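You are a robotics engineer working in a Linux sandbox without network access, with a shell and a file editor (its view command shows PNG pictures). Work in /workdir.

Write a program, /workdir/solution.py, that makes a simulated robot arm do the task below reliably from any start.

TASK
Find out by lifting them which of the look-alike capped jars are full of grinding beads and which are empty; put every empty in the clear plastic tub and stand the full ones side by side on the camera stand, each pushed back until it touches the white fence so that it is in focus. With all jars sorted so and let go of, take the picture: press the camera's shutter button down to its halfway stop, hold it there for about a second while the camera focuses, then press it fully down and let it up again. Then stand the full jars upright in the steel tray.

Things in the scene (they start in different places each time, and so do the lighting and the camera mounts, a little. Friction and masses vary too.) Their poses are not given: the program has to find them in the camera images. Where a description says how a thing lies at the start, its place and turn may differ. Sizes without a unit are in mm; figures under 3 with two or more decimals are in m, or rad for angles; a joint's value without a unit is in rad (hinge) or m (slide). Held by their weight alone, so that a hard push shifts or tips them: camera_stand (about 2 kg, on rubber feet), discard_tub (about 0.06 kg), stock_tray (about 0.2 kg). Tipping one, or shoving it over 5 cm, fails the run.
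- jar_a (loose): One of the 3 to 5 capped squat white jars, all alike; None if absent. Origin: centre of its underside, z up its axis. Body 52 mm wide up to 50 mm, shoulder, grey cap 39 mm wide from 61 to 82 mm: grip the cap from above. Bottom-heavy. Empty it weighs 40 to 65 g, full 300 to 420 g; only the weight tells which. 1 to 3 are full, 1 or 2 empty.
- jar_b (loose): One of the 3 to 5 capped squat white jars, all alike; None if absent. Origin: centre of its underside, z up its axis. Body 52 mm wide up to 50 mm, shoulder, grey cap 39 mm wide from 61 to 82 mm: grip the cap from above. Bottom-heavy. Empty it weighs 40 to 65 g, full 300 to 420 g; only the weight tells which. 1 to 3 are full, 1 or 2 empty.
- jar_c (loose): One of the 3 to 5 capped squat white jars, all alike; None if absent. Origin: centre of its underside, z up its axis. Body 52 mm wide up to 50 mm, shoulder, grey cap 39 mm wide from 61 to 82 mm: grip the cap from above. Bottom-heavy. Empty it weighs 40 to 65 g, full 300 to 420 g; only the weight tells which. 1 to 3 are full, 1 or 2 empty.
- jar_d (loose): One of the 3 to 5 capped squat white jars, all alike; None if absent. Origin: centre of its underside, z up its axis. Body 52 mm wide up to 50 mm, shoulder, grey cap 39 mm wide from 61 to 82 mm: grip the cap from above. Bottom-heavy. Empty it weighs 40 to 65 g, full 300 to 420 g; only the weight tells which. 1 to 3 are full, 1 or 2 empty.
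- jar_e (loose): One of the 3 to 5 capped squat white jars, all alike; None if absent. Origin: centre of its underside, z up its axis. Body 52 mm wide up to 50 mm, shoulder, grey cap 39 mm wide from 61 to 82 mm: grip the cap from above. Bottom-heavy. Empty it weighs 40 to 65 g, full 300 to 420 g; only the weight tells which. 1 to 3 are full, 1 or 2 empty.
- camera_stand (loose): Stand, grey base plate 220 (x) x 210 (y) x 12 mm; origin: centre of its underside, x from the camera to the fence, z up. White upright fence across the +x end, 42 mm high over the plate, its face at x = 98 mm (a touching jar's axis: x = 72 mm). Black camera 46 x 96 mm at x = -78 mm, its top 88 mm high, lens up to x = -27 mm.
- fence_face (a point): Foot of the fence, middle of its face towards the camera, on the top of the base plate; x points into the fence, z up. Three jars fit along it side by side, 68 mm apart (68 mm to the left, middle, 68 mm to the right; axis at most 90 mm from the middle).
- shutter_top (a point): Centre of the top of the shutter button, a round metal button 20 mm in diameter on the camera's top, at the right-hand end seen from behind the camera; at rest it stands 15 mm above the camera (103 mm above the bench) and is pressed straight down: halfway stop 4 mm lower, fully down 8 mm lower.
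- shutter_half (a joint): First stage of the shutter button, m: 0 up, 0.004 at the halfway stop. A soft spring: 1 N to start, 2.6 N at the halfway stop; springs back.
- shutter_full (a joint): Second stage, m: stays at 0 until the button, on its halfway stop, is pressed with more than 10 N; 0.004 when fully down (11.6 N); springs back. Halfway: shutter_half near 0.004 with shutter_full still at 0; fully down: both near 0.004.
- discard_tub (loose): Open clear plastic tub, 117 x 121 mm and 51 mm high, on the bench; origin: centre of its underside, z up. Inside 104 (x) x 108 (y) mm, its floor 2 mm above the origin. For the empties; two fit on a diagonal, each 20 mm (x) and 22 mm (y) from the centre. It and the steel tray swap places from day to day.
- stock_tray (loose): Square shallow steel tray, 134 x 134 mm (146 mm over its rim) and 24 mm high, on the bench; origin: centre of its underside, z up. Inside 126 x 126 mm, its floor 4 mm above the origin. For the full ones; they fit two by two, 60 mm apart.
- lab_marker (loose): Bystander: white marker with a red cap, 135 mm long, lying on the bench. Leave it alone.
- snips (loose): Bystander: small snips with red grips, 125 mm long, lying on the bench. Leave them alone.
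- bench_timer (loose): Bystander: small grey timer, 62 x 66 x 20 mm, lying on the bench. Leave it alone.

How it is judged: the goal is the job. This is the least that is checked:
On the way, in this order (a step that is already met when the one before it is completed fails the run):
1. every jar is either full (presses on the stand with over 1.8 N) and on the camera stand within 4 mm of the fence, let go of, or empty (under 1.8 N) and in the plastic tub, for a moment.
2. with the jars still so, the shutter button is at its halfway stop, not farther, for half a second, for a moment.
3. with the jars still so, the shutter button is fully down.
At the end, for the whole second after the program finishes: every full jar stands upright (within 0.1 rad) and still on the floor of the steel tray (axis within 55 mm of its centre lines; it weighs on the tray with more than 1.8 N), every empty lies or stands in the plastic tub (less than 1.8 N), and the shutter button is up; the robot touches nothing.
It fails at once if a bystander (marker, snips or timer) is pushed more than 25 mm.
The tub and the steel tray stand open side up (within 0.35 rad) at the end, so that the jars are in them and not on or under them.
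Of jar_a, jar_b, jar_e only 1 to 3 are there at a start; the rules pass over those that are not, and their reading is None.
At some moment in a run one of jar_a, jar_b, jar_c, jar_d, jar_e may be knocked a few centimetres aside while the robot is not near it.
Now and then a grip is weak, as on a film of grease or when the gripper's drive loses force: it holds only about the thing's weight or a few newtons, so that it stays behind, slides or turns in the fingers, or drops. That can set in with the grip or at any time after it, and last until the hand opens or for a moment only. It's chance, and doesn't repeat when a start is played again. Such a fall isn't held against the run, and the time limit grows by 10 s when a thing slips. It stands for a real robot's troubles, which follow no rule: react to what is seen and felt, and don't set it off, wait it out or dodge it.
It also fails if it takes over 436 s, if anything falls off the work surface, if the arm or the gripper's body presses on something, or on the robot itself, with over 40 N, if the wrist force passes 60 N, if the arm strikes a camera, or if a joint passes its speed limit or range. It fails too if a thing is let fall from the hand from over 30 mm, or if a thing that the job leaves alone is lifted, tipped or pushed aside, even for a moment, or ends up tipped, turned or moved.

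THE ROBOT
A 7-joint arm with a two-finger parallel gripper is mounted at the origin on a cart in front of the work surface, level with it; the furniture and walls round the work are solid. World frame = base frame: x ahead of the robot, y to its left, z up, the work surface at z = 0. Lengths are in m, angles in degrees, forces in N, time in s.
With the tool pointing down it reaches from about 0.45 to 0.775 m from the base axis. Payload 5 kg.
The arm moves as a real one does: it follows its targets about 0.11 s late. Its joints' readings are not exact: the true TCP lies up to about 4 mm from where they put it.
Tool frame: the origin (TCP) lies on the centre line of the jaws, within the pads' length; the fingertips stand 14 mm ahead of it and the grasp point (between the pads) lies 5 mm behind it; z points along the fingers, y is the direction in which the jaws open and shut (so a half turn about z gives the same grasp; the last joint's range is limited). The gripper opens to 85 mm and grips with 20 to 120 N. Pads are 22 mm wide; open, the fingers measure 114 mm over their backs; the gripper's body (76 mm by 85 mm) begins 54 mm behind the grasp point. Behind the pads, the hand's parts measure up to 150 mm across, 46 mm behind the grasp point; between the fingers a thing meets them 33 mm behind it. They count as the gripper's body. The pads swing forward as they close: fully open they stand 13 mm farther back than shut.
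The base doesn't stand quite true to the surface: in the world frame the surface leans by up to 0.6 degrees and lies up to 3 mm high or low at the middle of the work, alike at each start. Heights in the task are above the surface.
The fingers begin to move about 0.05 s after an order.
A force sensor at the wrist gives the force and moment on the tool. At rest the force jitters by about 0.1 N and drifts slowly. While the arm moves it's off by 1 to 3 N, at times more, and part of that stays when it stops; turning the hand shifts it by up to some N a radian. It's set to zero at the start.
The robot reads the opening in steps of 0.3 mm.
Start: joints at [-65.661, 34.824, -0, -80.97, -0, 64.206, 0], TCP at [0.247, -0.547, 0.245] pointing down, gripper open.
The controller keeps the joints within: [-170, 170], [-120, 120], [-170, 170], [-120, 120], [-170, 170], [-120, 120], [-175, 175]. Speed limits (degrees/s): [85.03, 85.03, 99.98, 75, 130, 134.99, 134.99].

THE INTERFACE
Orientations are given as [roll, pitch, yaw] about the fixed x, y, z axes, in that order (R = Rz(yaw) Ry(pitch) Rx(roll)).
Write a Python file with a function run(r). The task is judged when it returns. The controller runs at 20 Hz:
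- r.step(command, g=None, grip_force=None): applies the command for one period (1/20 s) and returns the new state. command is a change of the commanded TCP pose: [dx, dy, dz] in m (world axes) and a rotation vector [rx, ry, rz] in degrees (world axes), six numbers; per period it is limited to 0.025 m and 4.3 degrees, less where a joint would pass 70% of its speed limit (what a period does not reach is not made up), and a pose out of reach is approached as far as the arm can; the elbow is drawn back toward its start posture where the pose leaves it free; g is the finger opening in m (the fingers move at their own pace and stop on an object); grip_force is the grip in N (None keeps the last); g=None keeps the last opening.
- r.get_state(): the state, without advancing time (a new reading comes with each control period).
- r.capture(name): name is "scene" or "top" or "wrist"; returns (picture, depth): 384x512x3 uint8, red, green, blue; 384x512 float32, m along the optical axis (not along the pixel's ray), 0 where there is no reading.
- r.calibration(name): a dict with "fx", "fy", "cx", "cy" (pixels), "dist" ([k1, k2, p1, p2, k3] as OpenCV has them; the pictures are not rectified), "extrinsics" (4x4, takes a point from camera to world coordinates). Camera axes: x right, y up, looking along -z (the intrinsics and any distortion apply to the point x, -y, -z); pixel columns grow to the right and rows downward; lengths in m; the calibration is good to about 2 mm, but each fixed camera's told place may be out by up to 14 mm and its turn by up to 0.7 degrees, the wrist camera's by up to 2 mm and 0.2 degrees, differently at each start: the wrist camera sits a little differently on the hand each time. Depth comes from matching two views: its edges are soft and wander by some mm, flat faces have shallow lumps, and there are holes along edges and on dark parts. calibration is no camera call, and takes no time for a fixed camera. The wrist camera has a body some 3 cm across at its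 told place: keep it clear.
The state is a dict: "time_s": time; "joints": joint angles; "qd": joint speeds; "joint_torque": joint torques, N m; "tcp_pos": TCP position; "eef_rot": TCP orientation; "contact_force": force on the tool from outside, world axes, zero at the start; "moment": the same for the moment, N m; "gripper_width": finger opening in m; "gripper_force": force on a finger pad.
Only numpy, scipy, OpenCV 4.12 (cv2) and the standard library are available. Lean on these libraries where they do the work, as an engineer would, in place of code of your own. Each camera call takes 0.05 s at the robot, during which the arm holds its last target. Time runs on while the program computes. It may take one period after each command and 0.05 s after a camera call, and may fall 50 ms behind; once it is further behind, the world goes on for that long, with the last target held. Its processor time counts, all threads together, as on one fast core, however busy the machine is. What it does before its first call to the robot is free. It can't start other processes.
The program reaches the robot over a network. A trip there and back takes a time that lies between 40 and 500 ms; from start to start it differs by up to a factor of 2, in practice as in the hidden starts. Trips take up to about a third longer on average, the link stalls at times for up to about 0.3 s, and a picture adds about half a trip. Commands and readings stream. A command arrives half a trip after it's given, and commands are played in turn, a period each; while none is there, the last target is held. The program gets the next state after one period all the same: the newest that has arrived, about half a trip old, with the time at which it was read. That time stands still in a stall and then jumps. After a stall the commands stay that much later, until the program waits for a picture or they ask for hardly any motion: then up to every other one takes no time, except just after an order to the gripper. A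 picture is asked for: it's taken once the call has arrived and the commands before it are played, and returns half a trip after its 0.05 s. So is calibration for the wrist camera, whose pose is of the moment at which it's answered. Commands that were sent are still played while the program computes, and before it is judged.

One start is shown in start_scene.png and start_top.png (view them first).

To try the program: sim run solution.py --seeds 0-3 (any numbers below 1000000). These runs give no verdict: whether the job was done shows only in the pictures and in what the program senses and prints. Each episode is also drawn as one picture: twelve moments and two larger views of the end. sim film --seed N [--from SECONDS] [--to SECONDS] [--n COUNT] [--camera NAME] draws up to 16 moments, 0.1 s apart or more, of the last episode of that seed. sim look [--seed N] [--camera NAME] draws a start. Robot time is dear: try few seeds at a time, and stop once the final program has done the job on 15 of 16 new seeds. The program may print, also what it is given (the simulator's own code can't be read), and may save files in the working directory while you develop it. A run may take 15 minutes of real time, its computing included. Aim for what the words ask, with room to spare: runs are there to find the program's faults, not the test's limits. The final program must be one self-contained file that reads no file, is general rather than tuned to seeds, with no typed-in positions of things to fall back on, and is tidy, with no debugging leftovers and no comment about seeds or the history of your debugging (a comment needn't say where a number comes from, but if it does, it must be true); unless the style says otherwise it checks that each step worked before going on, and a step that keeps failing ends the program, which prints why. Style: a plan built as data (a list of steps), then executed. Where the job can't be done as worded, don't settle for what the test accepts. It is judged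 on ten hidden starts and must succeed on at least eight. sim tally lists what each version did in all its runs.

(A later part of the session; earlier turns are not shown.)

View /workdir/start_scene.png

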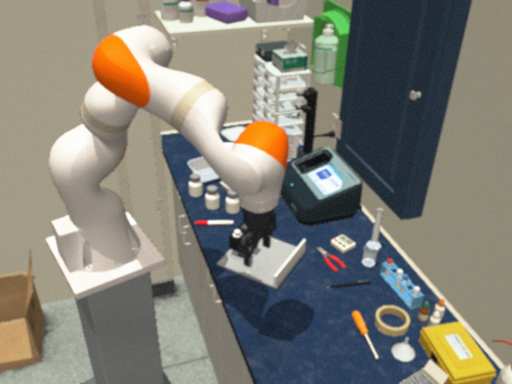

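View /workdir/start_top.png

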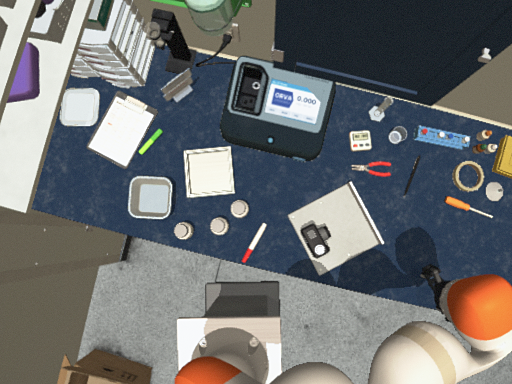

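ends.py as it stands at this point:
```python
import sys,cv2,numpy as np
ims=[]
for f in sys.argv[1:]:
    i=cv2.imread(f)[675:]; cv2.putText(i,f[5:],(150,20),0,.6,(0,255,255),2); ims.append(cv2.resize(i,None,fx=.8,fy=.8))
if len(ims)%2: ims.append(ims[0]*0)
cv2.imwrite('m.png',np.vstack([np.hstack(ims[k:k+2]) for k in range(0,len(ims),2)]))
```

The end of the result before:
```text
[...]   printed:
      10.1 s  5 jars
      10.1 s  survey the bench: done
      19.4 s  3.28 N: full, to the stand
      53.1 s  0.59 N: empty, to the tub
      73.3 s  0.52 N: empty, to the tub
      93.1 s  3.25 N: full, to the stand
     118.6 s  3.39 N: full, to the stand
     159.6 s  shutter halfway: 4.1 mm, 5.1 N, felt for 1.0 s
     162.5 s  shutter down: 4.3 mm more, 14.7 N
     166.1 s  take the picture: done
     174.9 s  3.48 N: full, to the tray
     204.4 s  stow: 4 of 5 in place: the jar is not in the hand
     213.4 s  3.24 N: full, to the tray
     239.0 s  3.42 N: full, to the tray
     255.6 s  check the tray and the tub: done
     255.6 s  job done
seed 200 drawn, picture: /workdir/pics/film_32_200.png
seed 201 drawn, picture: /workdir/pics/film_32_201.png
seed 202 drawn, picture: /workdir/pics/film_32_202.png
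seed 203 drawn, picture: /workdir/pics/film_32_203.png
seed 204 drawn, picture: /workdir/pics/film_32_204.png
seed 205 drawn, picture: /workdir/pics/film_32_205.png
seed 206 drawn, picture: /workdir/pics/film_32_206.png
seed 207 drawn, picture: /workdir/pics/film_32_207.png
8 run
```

```bash
cd /workdir; python3 ends.py pics/film_32_*.png; sim film --seed 202 --from 33 --to 48 --n 16 --camera scene; sim film --seed 206 --from 36 --to 81 --n 16 --camera top; sim film --seed 203 --from 21 --to 32 --n 12 --camera wrist
```

View /workdir/m.png

View /workdir/pics/part_12_202.png

View /workdir/pics/part_13_206.png

View /workdir/pics/part_14_203.png

```text
picture: /workdir/pics/part_12_202.png
picture: /workdir/pics/part_13_206.png
picture: /workdir/pics/part_14_203.png
```

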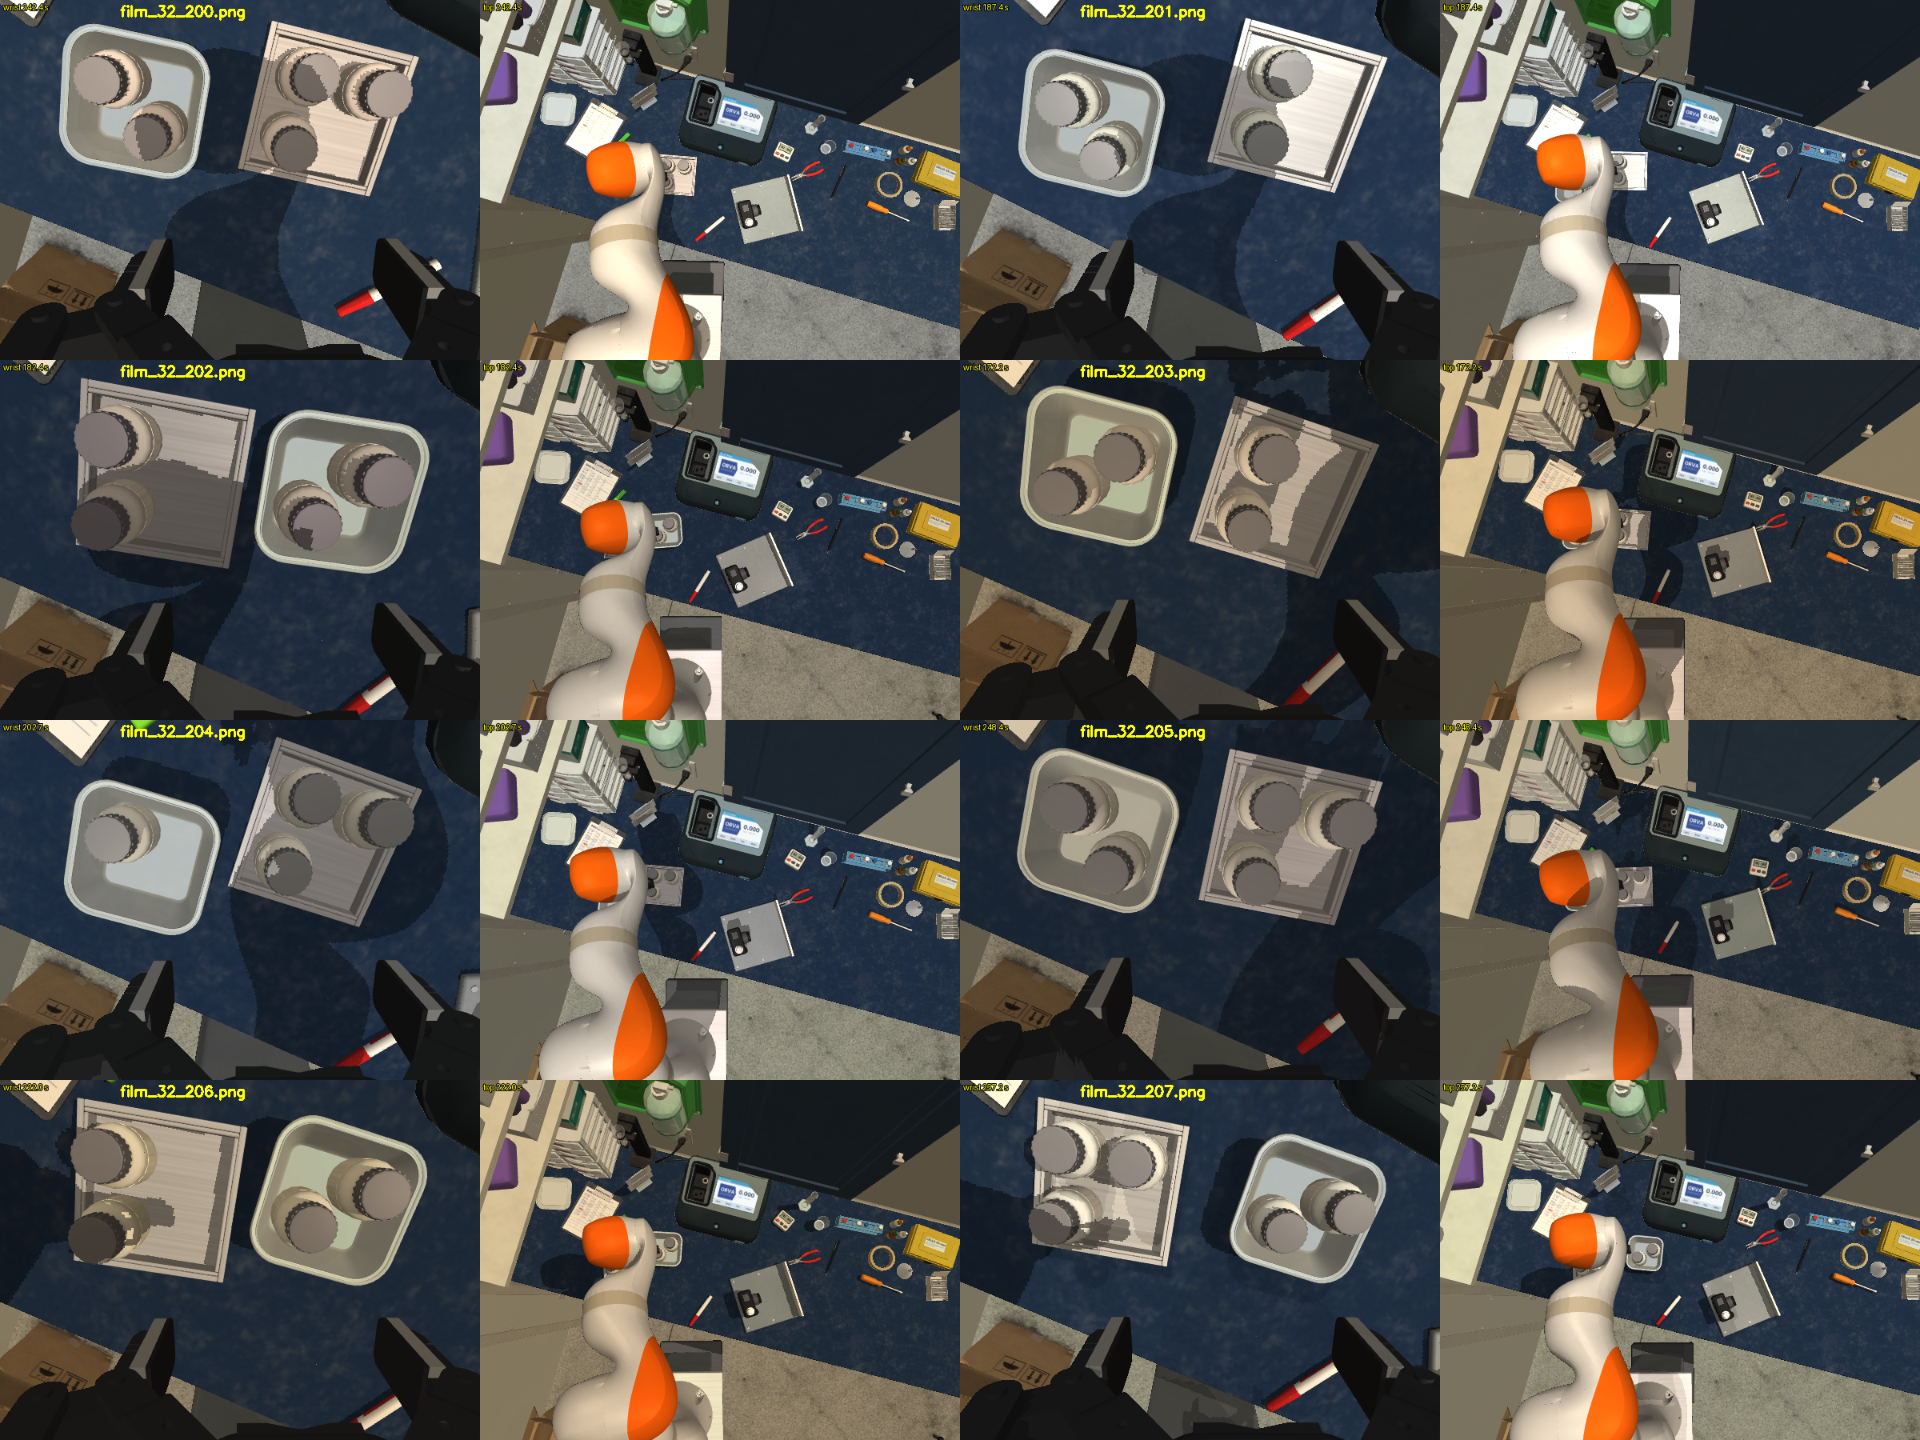

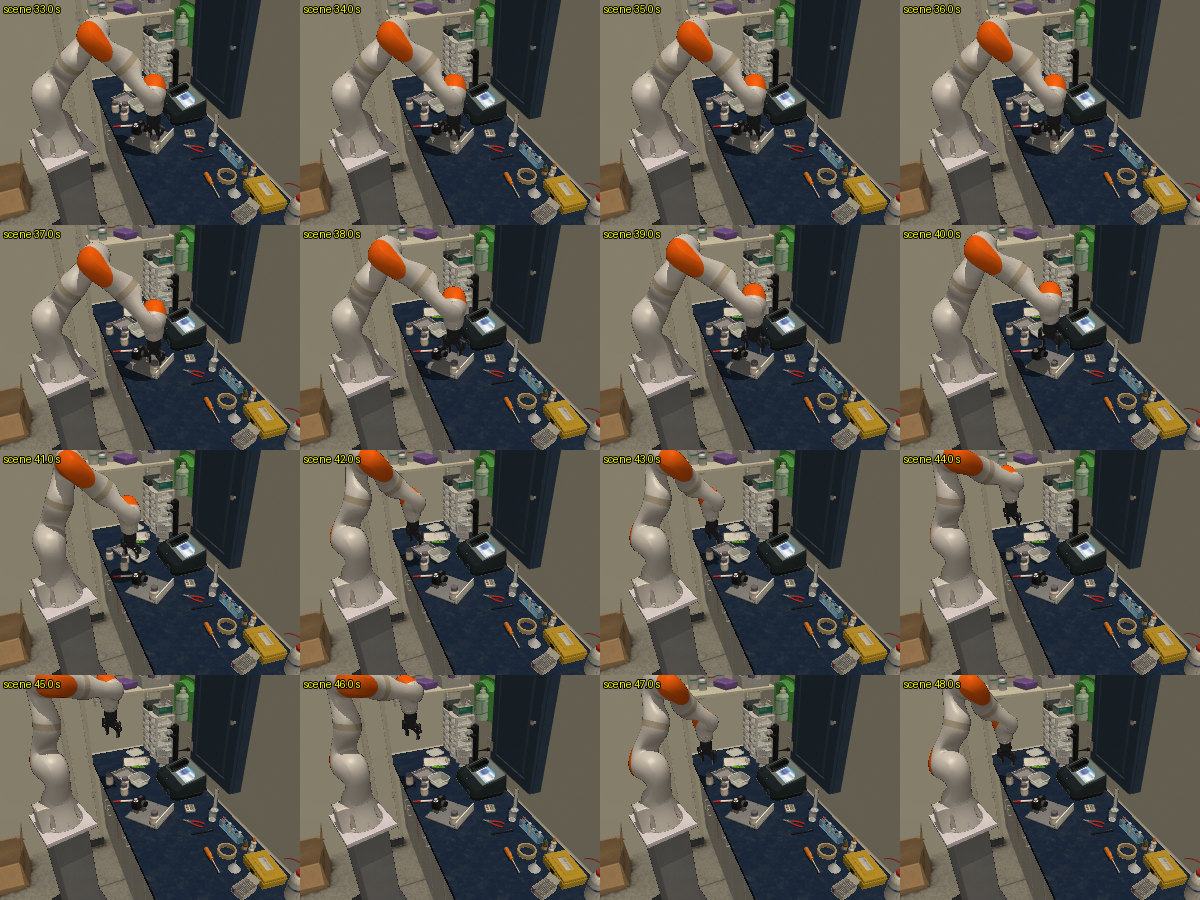

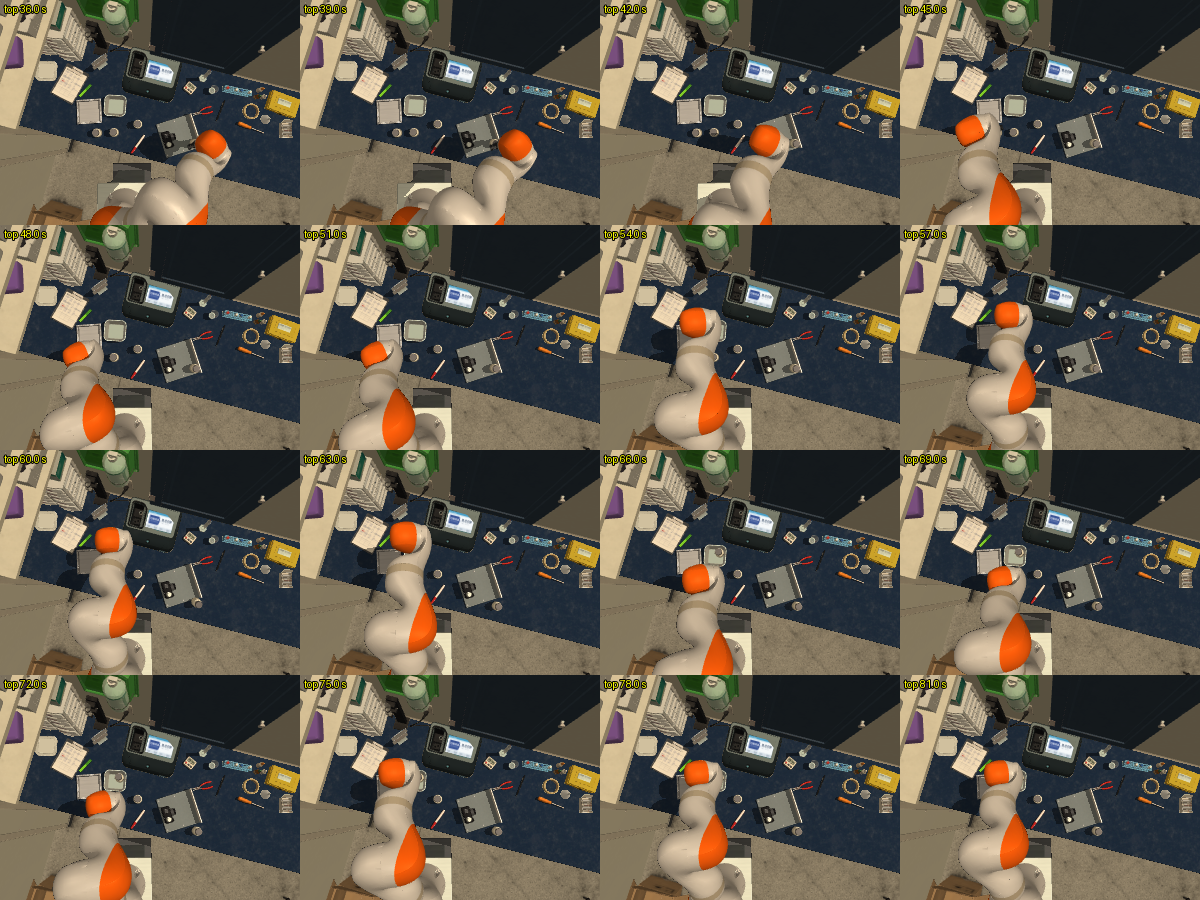

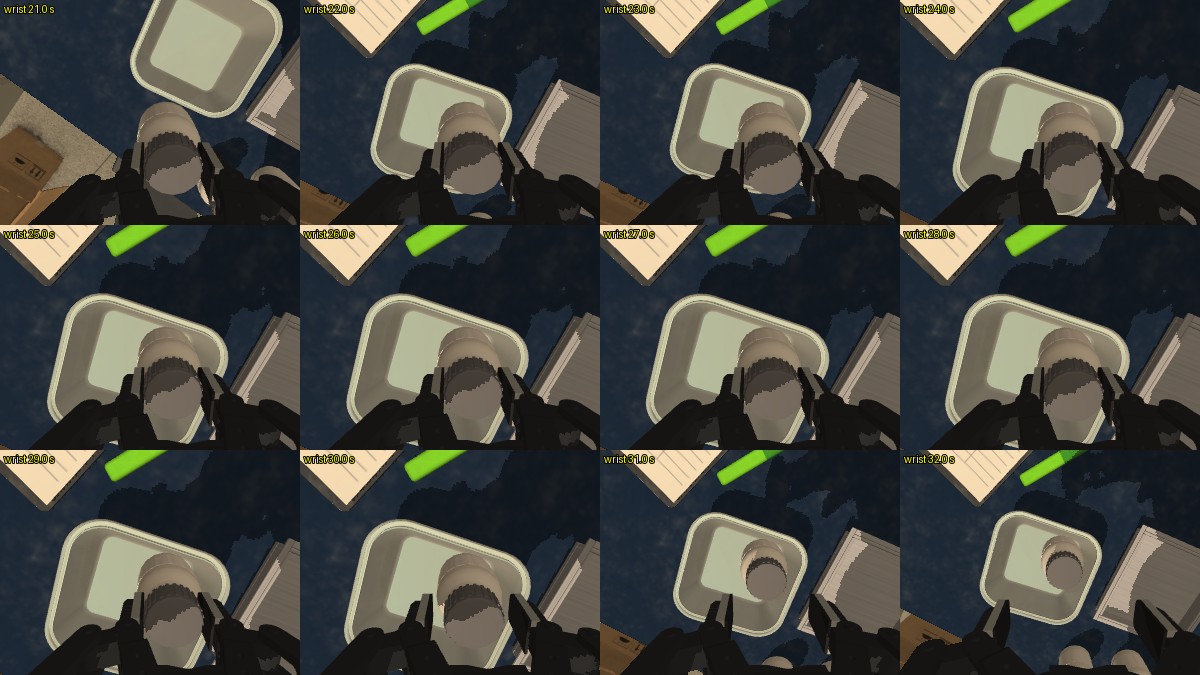

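```bash
cd /workdir; sim run solution.py --seeds 208-215 | tee b.log | grep -v "in place: done"; python3 ends.py $(grep -o "pics/film.*png" b.log); md5sum solution.py
```

View /workdir/m.png

```text
seed 208: ran (191.81 s, 5.38 s of it while the program computed)
  peaks (forces smoothed over 0.04 s; joint_speed as a share of its limit): {'wrist_N': 20.51, 'joint_speed': 0.51}
  printed:
      10.5 s  3 jars
      10.5 s  survey the bench: done
      20.7 s  0.75 N: empty, to the tub
      42.1 s  3.75 N: full, to the stand
      60.9 s  sort: 2 of 3 in place: the jars are not yet seen in place
      75.1 s  sort: 2 of 3 in place: the jar is not in the hand
      84.7 s  0.72 N: empty, to the tub
     104.7 s  0.71 N: empty, to the tub
     142.8 s  shutter halfway: 4.1 mm, 4.6 N, felt for 0.7 s
     146.3 s  shutter down: 4.3 mm more, 16.8 N
     150.1 s  take the picture: done
     163.3 s  stow: 3 of 3 in place: the jar is not in the hand
     172.8 s  3.68 N: full, to the tray
     190.1 s  check the tray and the tub: done
     190.1 s  job done
seed 209: ran (251.07 s, 6.3 s of it while the program computed)
  peaks (forces smoothed over 0.04 s; joint_speed as a share of its limit): {'wrist_N': 21.15, 'joint_speed': 0.47}
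  printed:
      10.5 s  5 jars
      10.5 s  survey the bench: done
      20.4 s  3.30 N: full, to the stand
      51.0 s  3.80 N: full, to the stand
      79.5 s  0.60 N: empty, to the tub
     100.2 s  3.37 N: full, to the stand
     127.4 s  0.69 N: empty, to the tub
     163.6 s  shutter halfway: 4.0 mm, 5.0 N, felt for 0.7 s
     166.9 s  shutter down: 4.3 mm more, 16.8 N
     170.7 s  take the picture: done
     180.2 s  3.51 N: full, to the tray
     205.9 s  3.91 N: full, to the tray
     232.3 s  3.23 N: full, to the tray
     249.4 s  check the tray and the tub: done
     249.4 s  job done
seed 210: ran (235.03 s, 7.42 s of it while the program computed)
  peaks (forces smoothed over 0.04 s; joint_speed as a share of its limit): {'wrist_N': 21.28, 'joint_speed': 0.43}
  printed:
       9.4 s  5 jars
       9.4 s  survey the bench: done
      18.3 s  0.73 N: empty, to the tub
      36.8 s  4.18 N: full, to the stand
      61.7 s  0.70 N: empty, to the tub
      82.0 s  3.53 N: full, to the stand
     106.6 s  3.93 N: full, to the stand
     143.2 s  shutter halfway: 4.1 mm, 6.1 N, felt for 0.9 s
     146.0 s  shutter down: 4.3 mm more, 15.9 N
     149.5 s  take the picture: done
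     161.7 s  stow: 3 of 5 in place: the jar is not in the hand
     170.2 s  4.16 N: full, to the tray
     194.0 s  3.62 N: full, to the tray
     218.1 s  4.08 N: full, to the tray
     233.4 s  check the tray and the tub: done
     233.4 s  job done
seed 211: ran (184.77 s, 5.63 s of it while the program computed)
  peaks (forces smoothed over 0.04 s; joint_speed as a share of its limit): {'wrist_N': 22.0, 'joint_speed': 0.46}
  printed:
      10.2 s  4 jars
      10.2 s  survey the bench: done
      19.7 s  0.68 N: empty, to the tub
      41.9 s  3.64 N: full, to the stand
      68.7 s  4.00 N: full, to the stand
      94.0 s  0.70 N: empty, to the tub
     129.4 s  shutter halfway: 4.2 mm, 5.8 N, felt for 1.0 s
     132.3 s  shutter down: 4.3 mm more, 15.9 N
     136.0 s  take the picture: done
     144.9 s  4.10 N: full, to the tray
     167.8 s  3.77 N: full, to the tray
     183.1 s  check the tray and the tub: done
     183.1 s  job done
seed 212: ran (200.61 s, 5.92 s of it while the program computed)
  peaks (forces smoothed over 0.04 s; joint_speed as a share of its limit): {'wrist_N': 21.29, 'joint_speed': 0.42}
  printed:
       9.8 s  4 jars
       9.8 s  survey the bench: done
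      18.8 s  3.92 N: full, to the stand
      44.6 s  3.70 N: full, to the stand
      68.9 s  4.07 N: full, to the stand
      91.5 s  0.68 N: empty, to the tub
     121.9 s  shutter halfway: 3.9 mm, 5.3 N, felt for 0.8 s
     124.6 s  shutter down: 4.3 mm more, 16.4 N
     128.3 s  take the picture: done
     137.1 s  3.96 N: full, to the tray
     160.1 s  3.76 N: full, to the tray
     183.5 s  4.05 N: full, to the tray
     199.0 s  check the tray and the tub: done
     199.0 s  job done
seed 213: ran (260.03 s, 6.72 s of it while the program computed)
  peaks (forces smoothed over 0.04 s; joint_speed as a share of its limit): {'wrist_N': 20.83, 'joint_speed': 0.43}
  printed:
      11.0 s  5 jars
      11.0 s  survey the bench: done
      21.2 s  3.84 N: full, to the stand
      51.5 s  0.70 N: empty, to the tub
      72.4 s  3.35 N: full, to the stand
      98.9 s  0.58 N: empty, to the tub
     120.4 s  3.72 N: full, to the stand
     164.3 s  shutter halfway: 4.1 mm, 4.6 N, felt for 0.7 s
     167.8 s  shutter down: 4.3 mm more, 16.1 N
     171.5 s  take the picture: done
     181.0 s  3.77 N: full, to the tray
     208.7 s  stow: 4 of 5 in place: the jar is not in the hand
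     218.2 s  3.39 N: full, to the tray
     242.8 s  3.89 N: full, to the tray
     258.3 s  check the tray and the tub: done
     258.3 s  job done
seed 214: ran (125.77 s, 4.28 s of it while the program computed)
  peaks (forces smoothed over 0.04 s; joint_speed as a share of its limit): {'wrist_N': 20.49, 'joint_speed': 0.51}
  printed:
       9.1 s  3 jars
       9.1 s  survey the bench: done
      18.0 s  0.62 N: empty, to the tub
      36.0 s  4.06 N: full, to the stand
      50.4 s  sort: 2 of 3 in place: the jars are not yet seen in place
      62.1 s  0.70 N: empty, to the tub
      94.2 s  shutter halfway: 4.1 mm, 4.6 N, felt for 0.7 s
      96.9 s  shutter down: 4.3 mm more, 15.9 N
     100.4 s  take the picture: done
     108.6 s  3.91 N: full, to the tray
     124.2 s  check the tray and the tub: done
     124.2 s  job done
seed 215: ran (248.78 s, 7.14 s of it while the program computed)
  peaks (forces smoothed over 0.04 s; joint_speed as a share of its limit): {'wrist_N': 20.88, 'joint_speed': 0.43}
  printed:
       9.5 s  5 jars
       9.5 s  survey the bench: done
      18.9 s  3.33 N: full, to the stand
      47.4 s  3.75 N: full, to the stand
      70.4 s  sort: 3 of 5 in place: the jars are not yet seen in place
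      79.1 s  0.64 N: empty, to the tub
      99.7 s  0.67 N: empty, to the tub
     119.2 s  3.50 N: full, to the stand
     157.9 s  shutter halfway: 4.1 mm, 5.2 N, felt for 0.9 s
     160.7 s  shutter down: 4.3 mm more, 16.0 N
     164.3 s  take the picture: done
     173.2 s  3.47 N: full, to the tray
     199.6 s  stow: 4 of 5 in place: the jar is not in the hand
     208.5 s  3.54 N: full, to the tray
     232.0 s  3.30 N: full, to the tray
     247.1 s  check the tray and the tub: done
     247.1 s  job done
seed 208 drawn, picture: /workdir/pics/film_40_208.png
seed 209 drawn, picture: /workdir/pics/film_40_209.png
seed 210 drawn, picture: /workdir/pics/film_40_210.png
seed 211 drawn, picture: /workdir/pics/film_40_211.png
seed 212 drawn, picture: /workdir/pics/film_40_212.png
seed 213 drawn, picture: /workdir/pics/film_40_213.png
seed 214 drawn, picture: /workdir/pics/film_40_214.png
seed 215 drawn, picture: /workdir/pics/film_40_215.png
8 run
2c192e2eeecf8babac778f54b94d923e  solution.py
```

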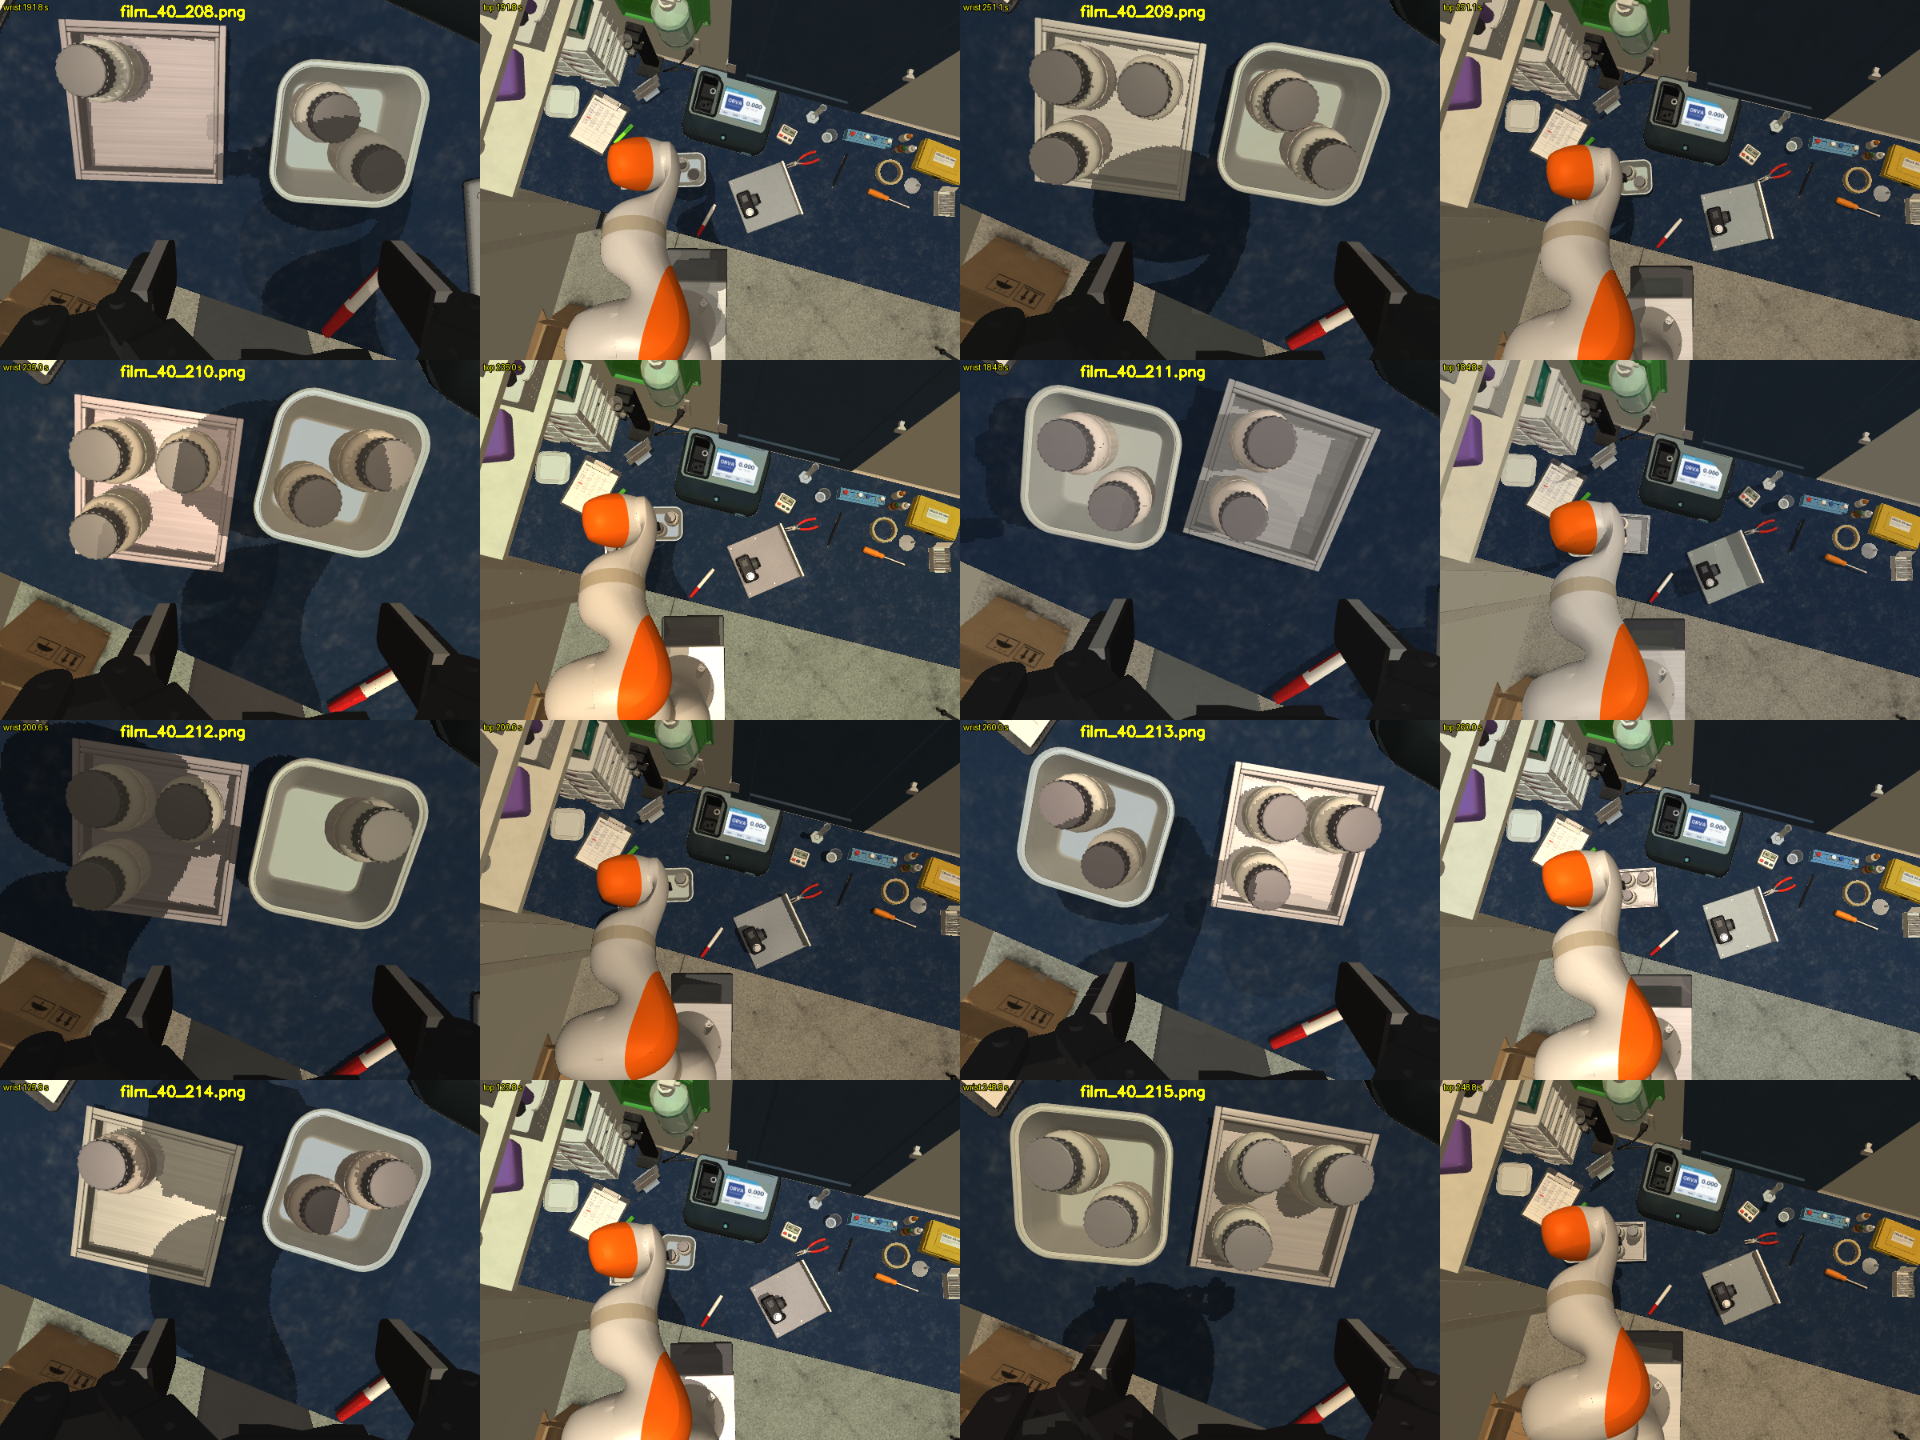

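```bash
cd /workdir; a=$(sim film --seed 210 --from 154 --to 159.5 --n 8 --camera wrist | cut -d' ' -f2); b=$(sim film --seed 215 --from 191 --to 198 --n 8 --camera wrist| cut -d' ' -f2); c=$(sim film --seed 214 --from 30 --to 58 --n 8 --camera top| cut -d' ' -f2); d=$(sim film --seed 215 --from 44 --to 72 --n 8 --camera top| cut -d' ' -f2); e=$(sim film --seed 208 --from 32 --to 67 --n 8 --camera top| cut -d' ' -f2); python3 -c "
import cv2,numpy as np,sys
cv2.imwrite('m.png',np.vstack([cv2.imread(f) for f in sys.argv[1:]]))" $a $b $c $d $e; sim tally; grep -n "seed\|debug\|open(" solution.py; awk 'length>120' solution.py
```

View /workdir/m.png

```text
version 1, probe0.py: 1 runs, on seeds 0; peak wrist force 0 N, highest fall 0 mm, largest shift of a thing to be left alone 0 mm
version 2, probe1.py: 1 runs, on seeds 0; peak wrist force 29 N, highest fall 0 mm, largest shift of a thing to be left alone 0 mm
version 3, solution.py: 2 runs, on seeds 0-1; peak wrist force 20 N, highest fall 871 mm, largest shift of a thing to be left alone 0 mm
version 4, t_lying.py: 1 runs, on seeds 0; peak wrist force 10 N, highest fall 4 mm, largest shift of a thing to be left alone 0 mm
version 5, t_lying.py: 1 runs, on seeds 0; peak wrist force 13 N, highest fall 10 mm, largest shift of a thing to be left alone 0 mm
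version 6, solution.py: 4 runs, on seeds 2-5; peak wrist force 22 N, highest fall 0 mm, largest shift of a thing to be left alone 0 mm
version 7, t_log.py: 1 runs, on seeds 5; peak wrist force 14 N, highest fall 2 mm, largest shift of a thing to be left alone 0 mm
version 8, solution.py: 10 runs, on seeds 100-109; peak wrist force 22 N, highest fall 0 mm, largest shift of a thing to be left alone 0 mm
version 9, t_sv.py: 1 runs, on seeds 109; peak wrist force 4 N, highest fall 0 mm, largest shift of a thing to be left alone 0 mm
version 10, t_sv.py: 2 runs, on seeds 109-110; peak wrist force 4 N, highest fall 0 mm, largest shift of a thing to be left alone 0 mm
version 11, solution.py as it stands: 16 runs, on seeds 200-215; peak wrist force 22 N, highest fall 6 mm, largest shift of a thing to be left alone 1 mm
271:    def open(self, width):
1006:        self.arm.open(CAP_OPEN)
1104:            arm.open(0.075)
```

```text
read_image /workdir/m.png failed: ret.returncode=1, ret.stderr=b'convert: the picture is 1200x4500 pixels; each side may be at most 4096\n'
```

```bash
cd /workdir; python3 -c "
import cv2
i=cv2.imread('m.png');cv2.imwrite('m1.png',i[:1800]);cv2.imwrite('m2.png',cv2.resize(i[1800:],None,fx=.75,fy=.75,interpolation=cv2.INTER_AREA))"; md5sum solution.py
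```

View /workdir/m1.png

View /workdir/m2.png

```text
2c192e2eeecf8babac778f54b94d923e  solution.py
```

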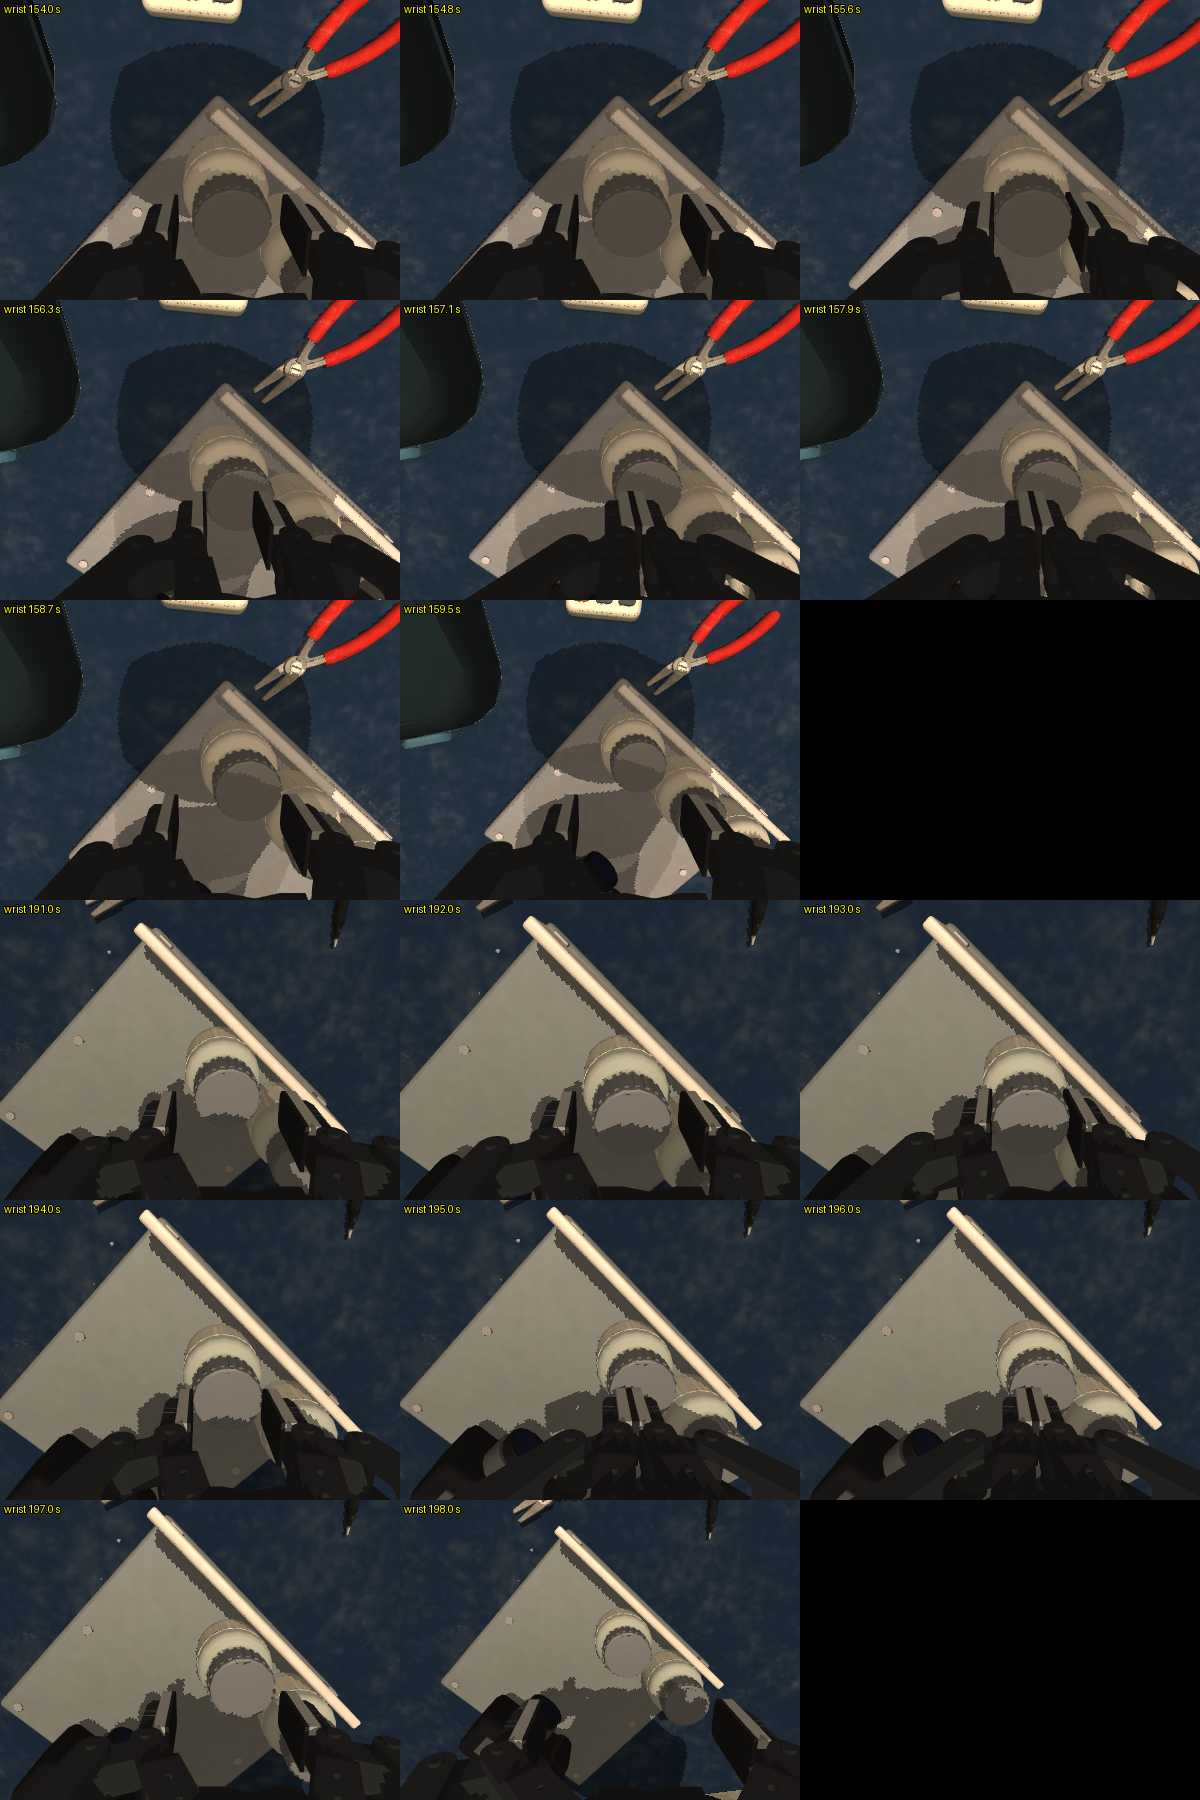

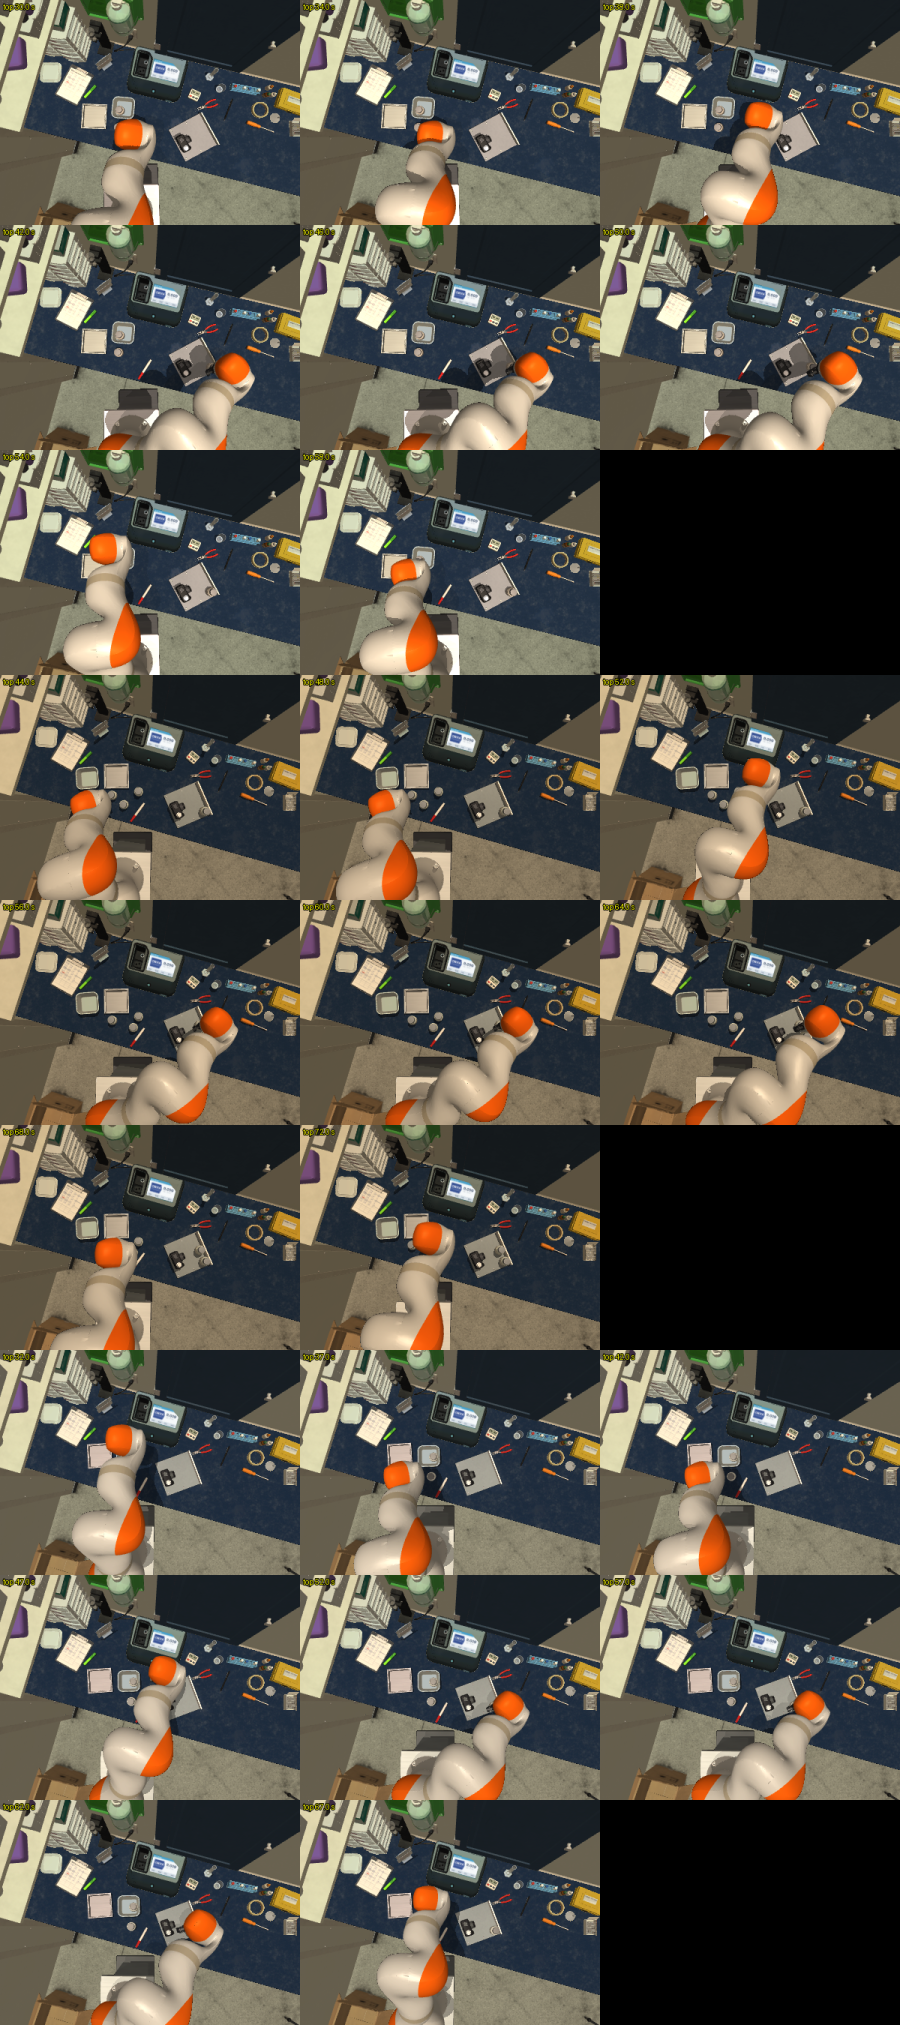

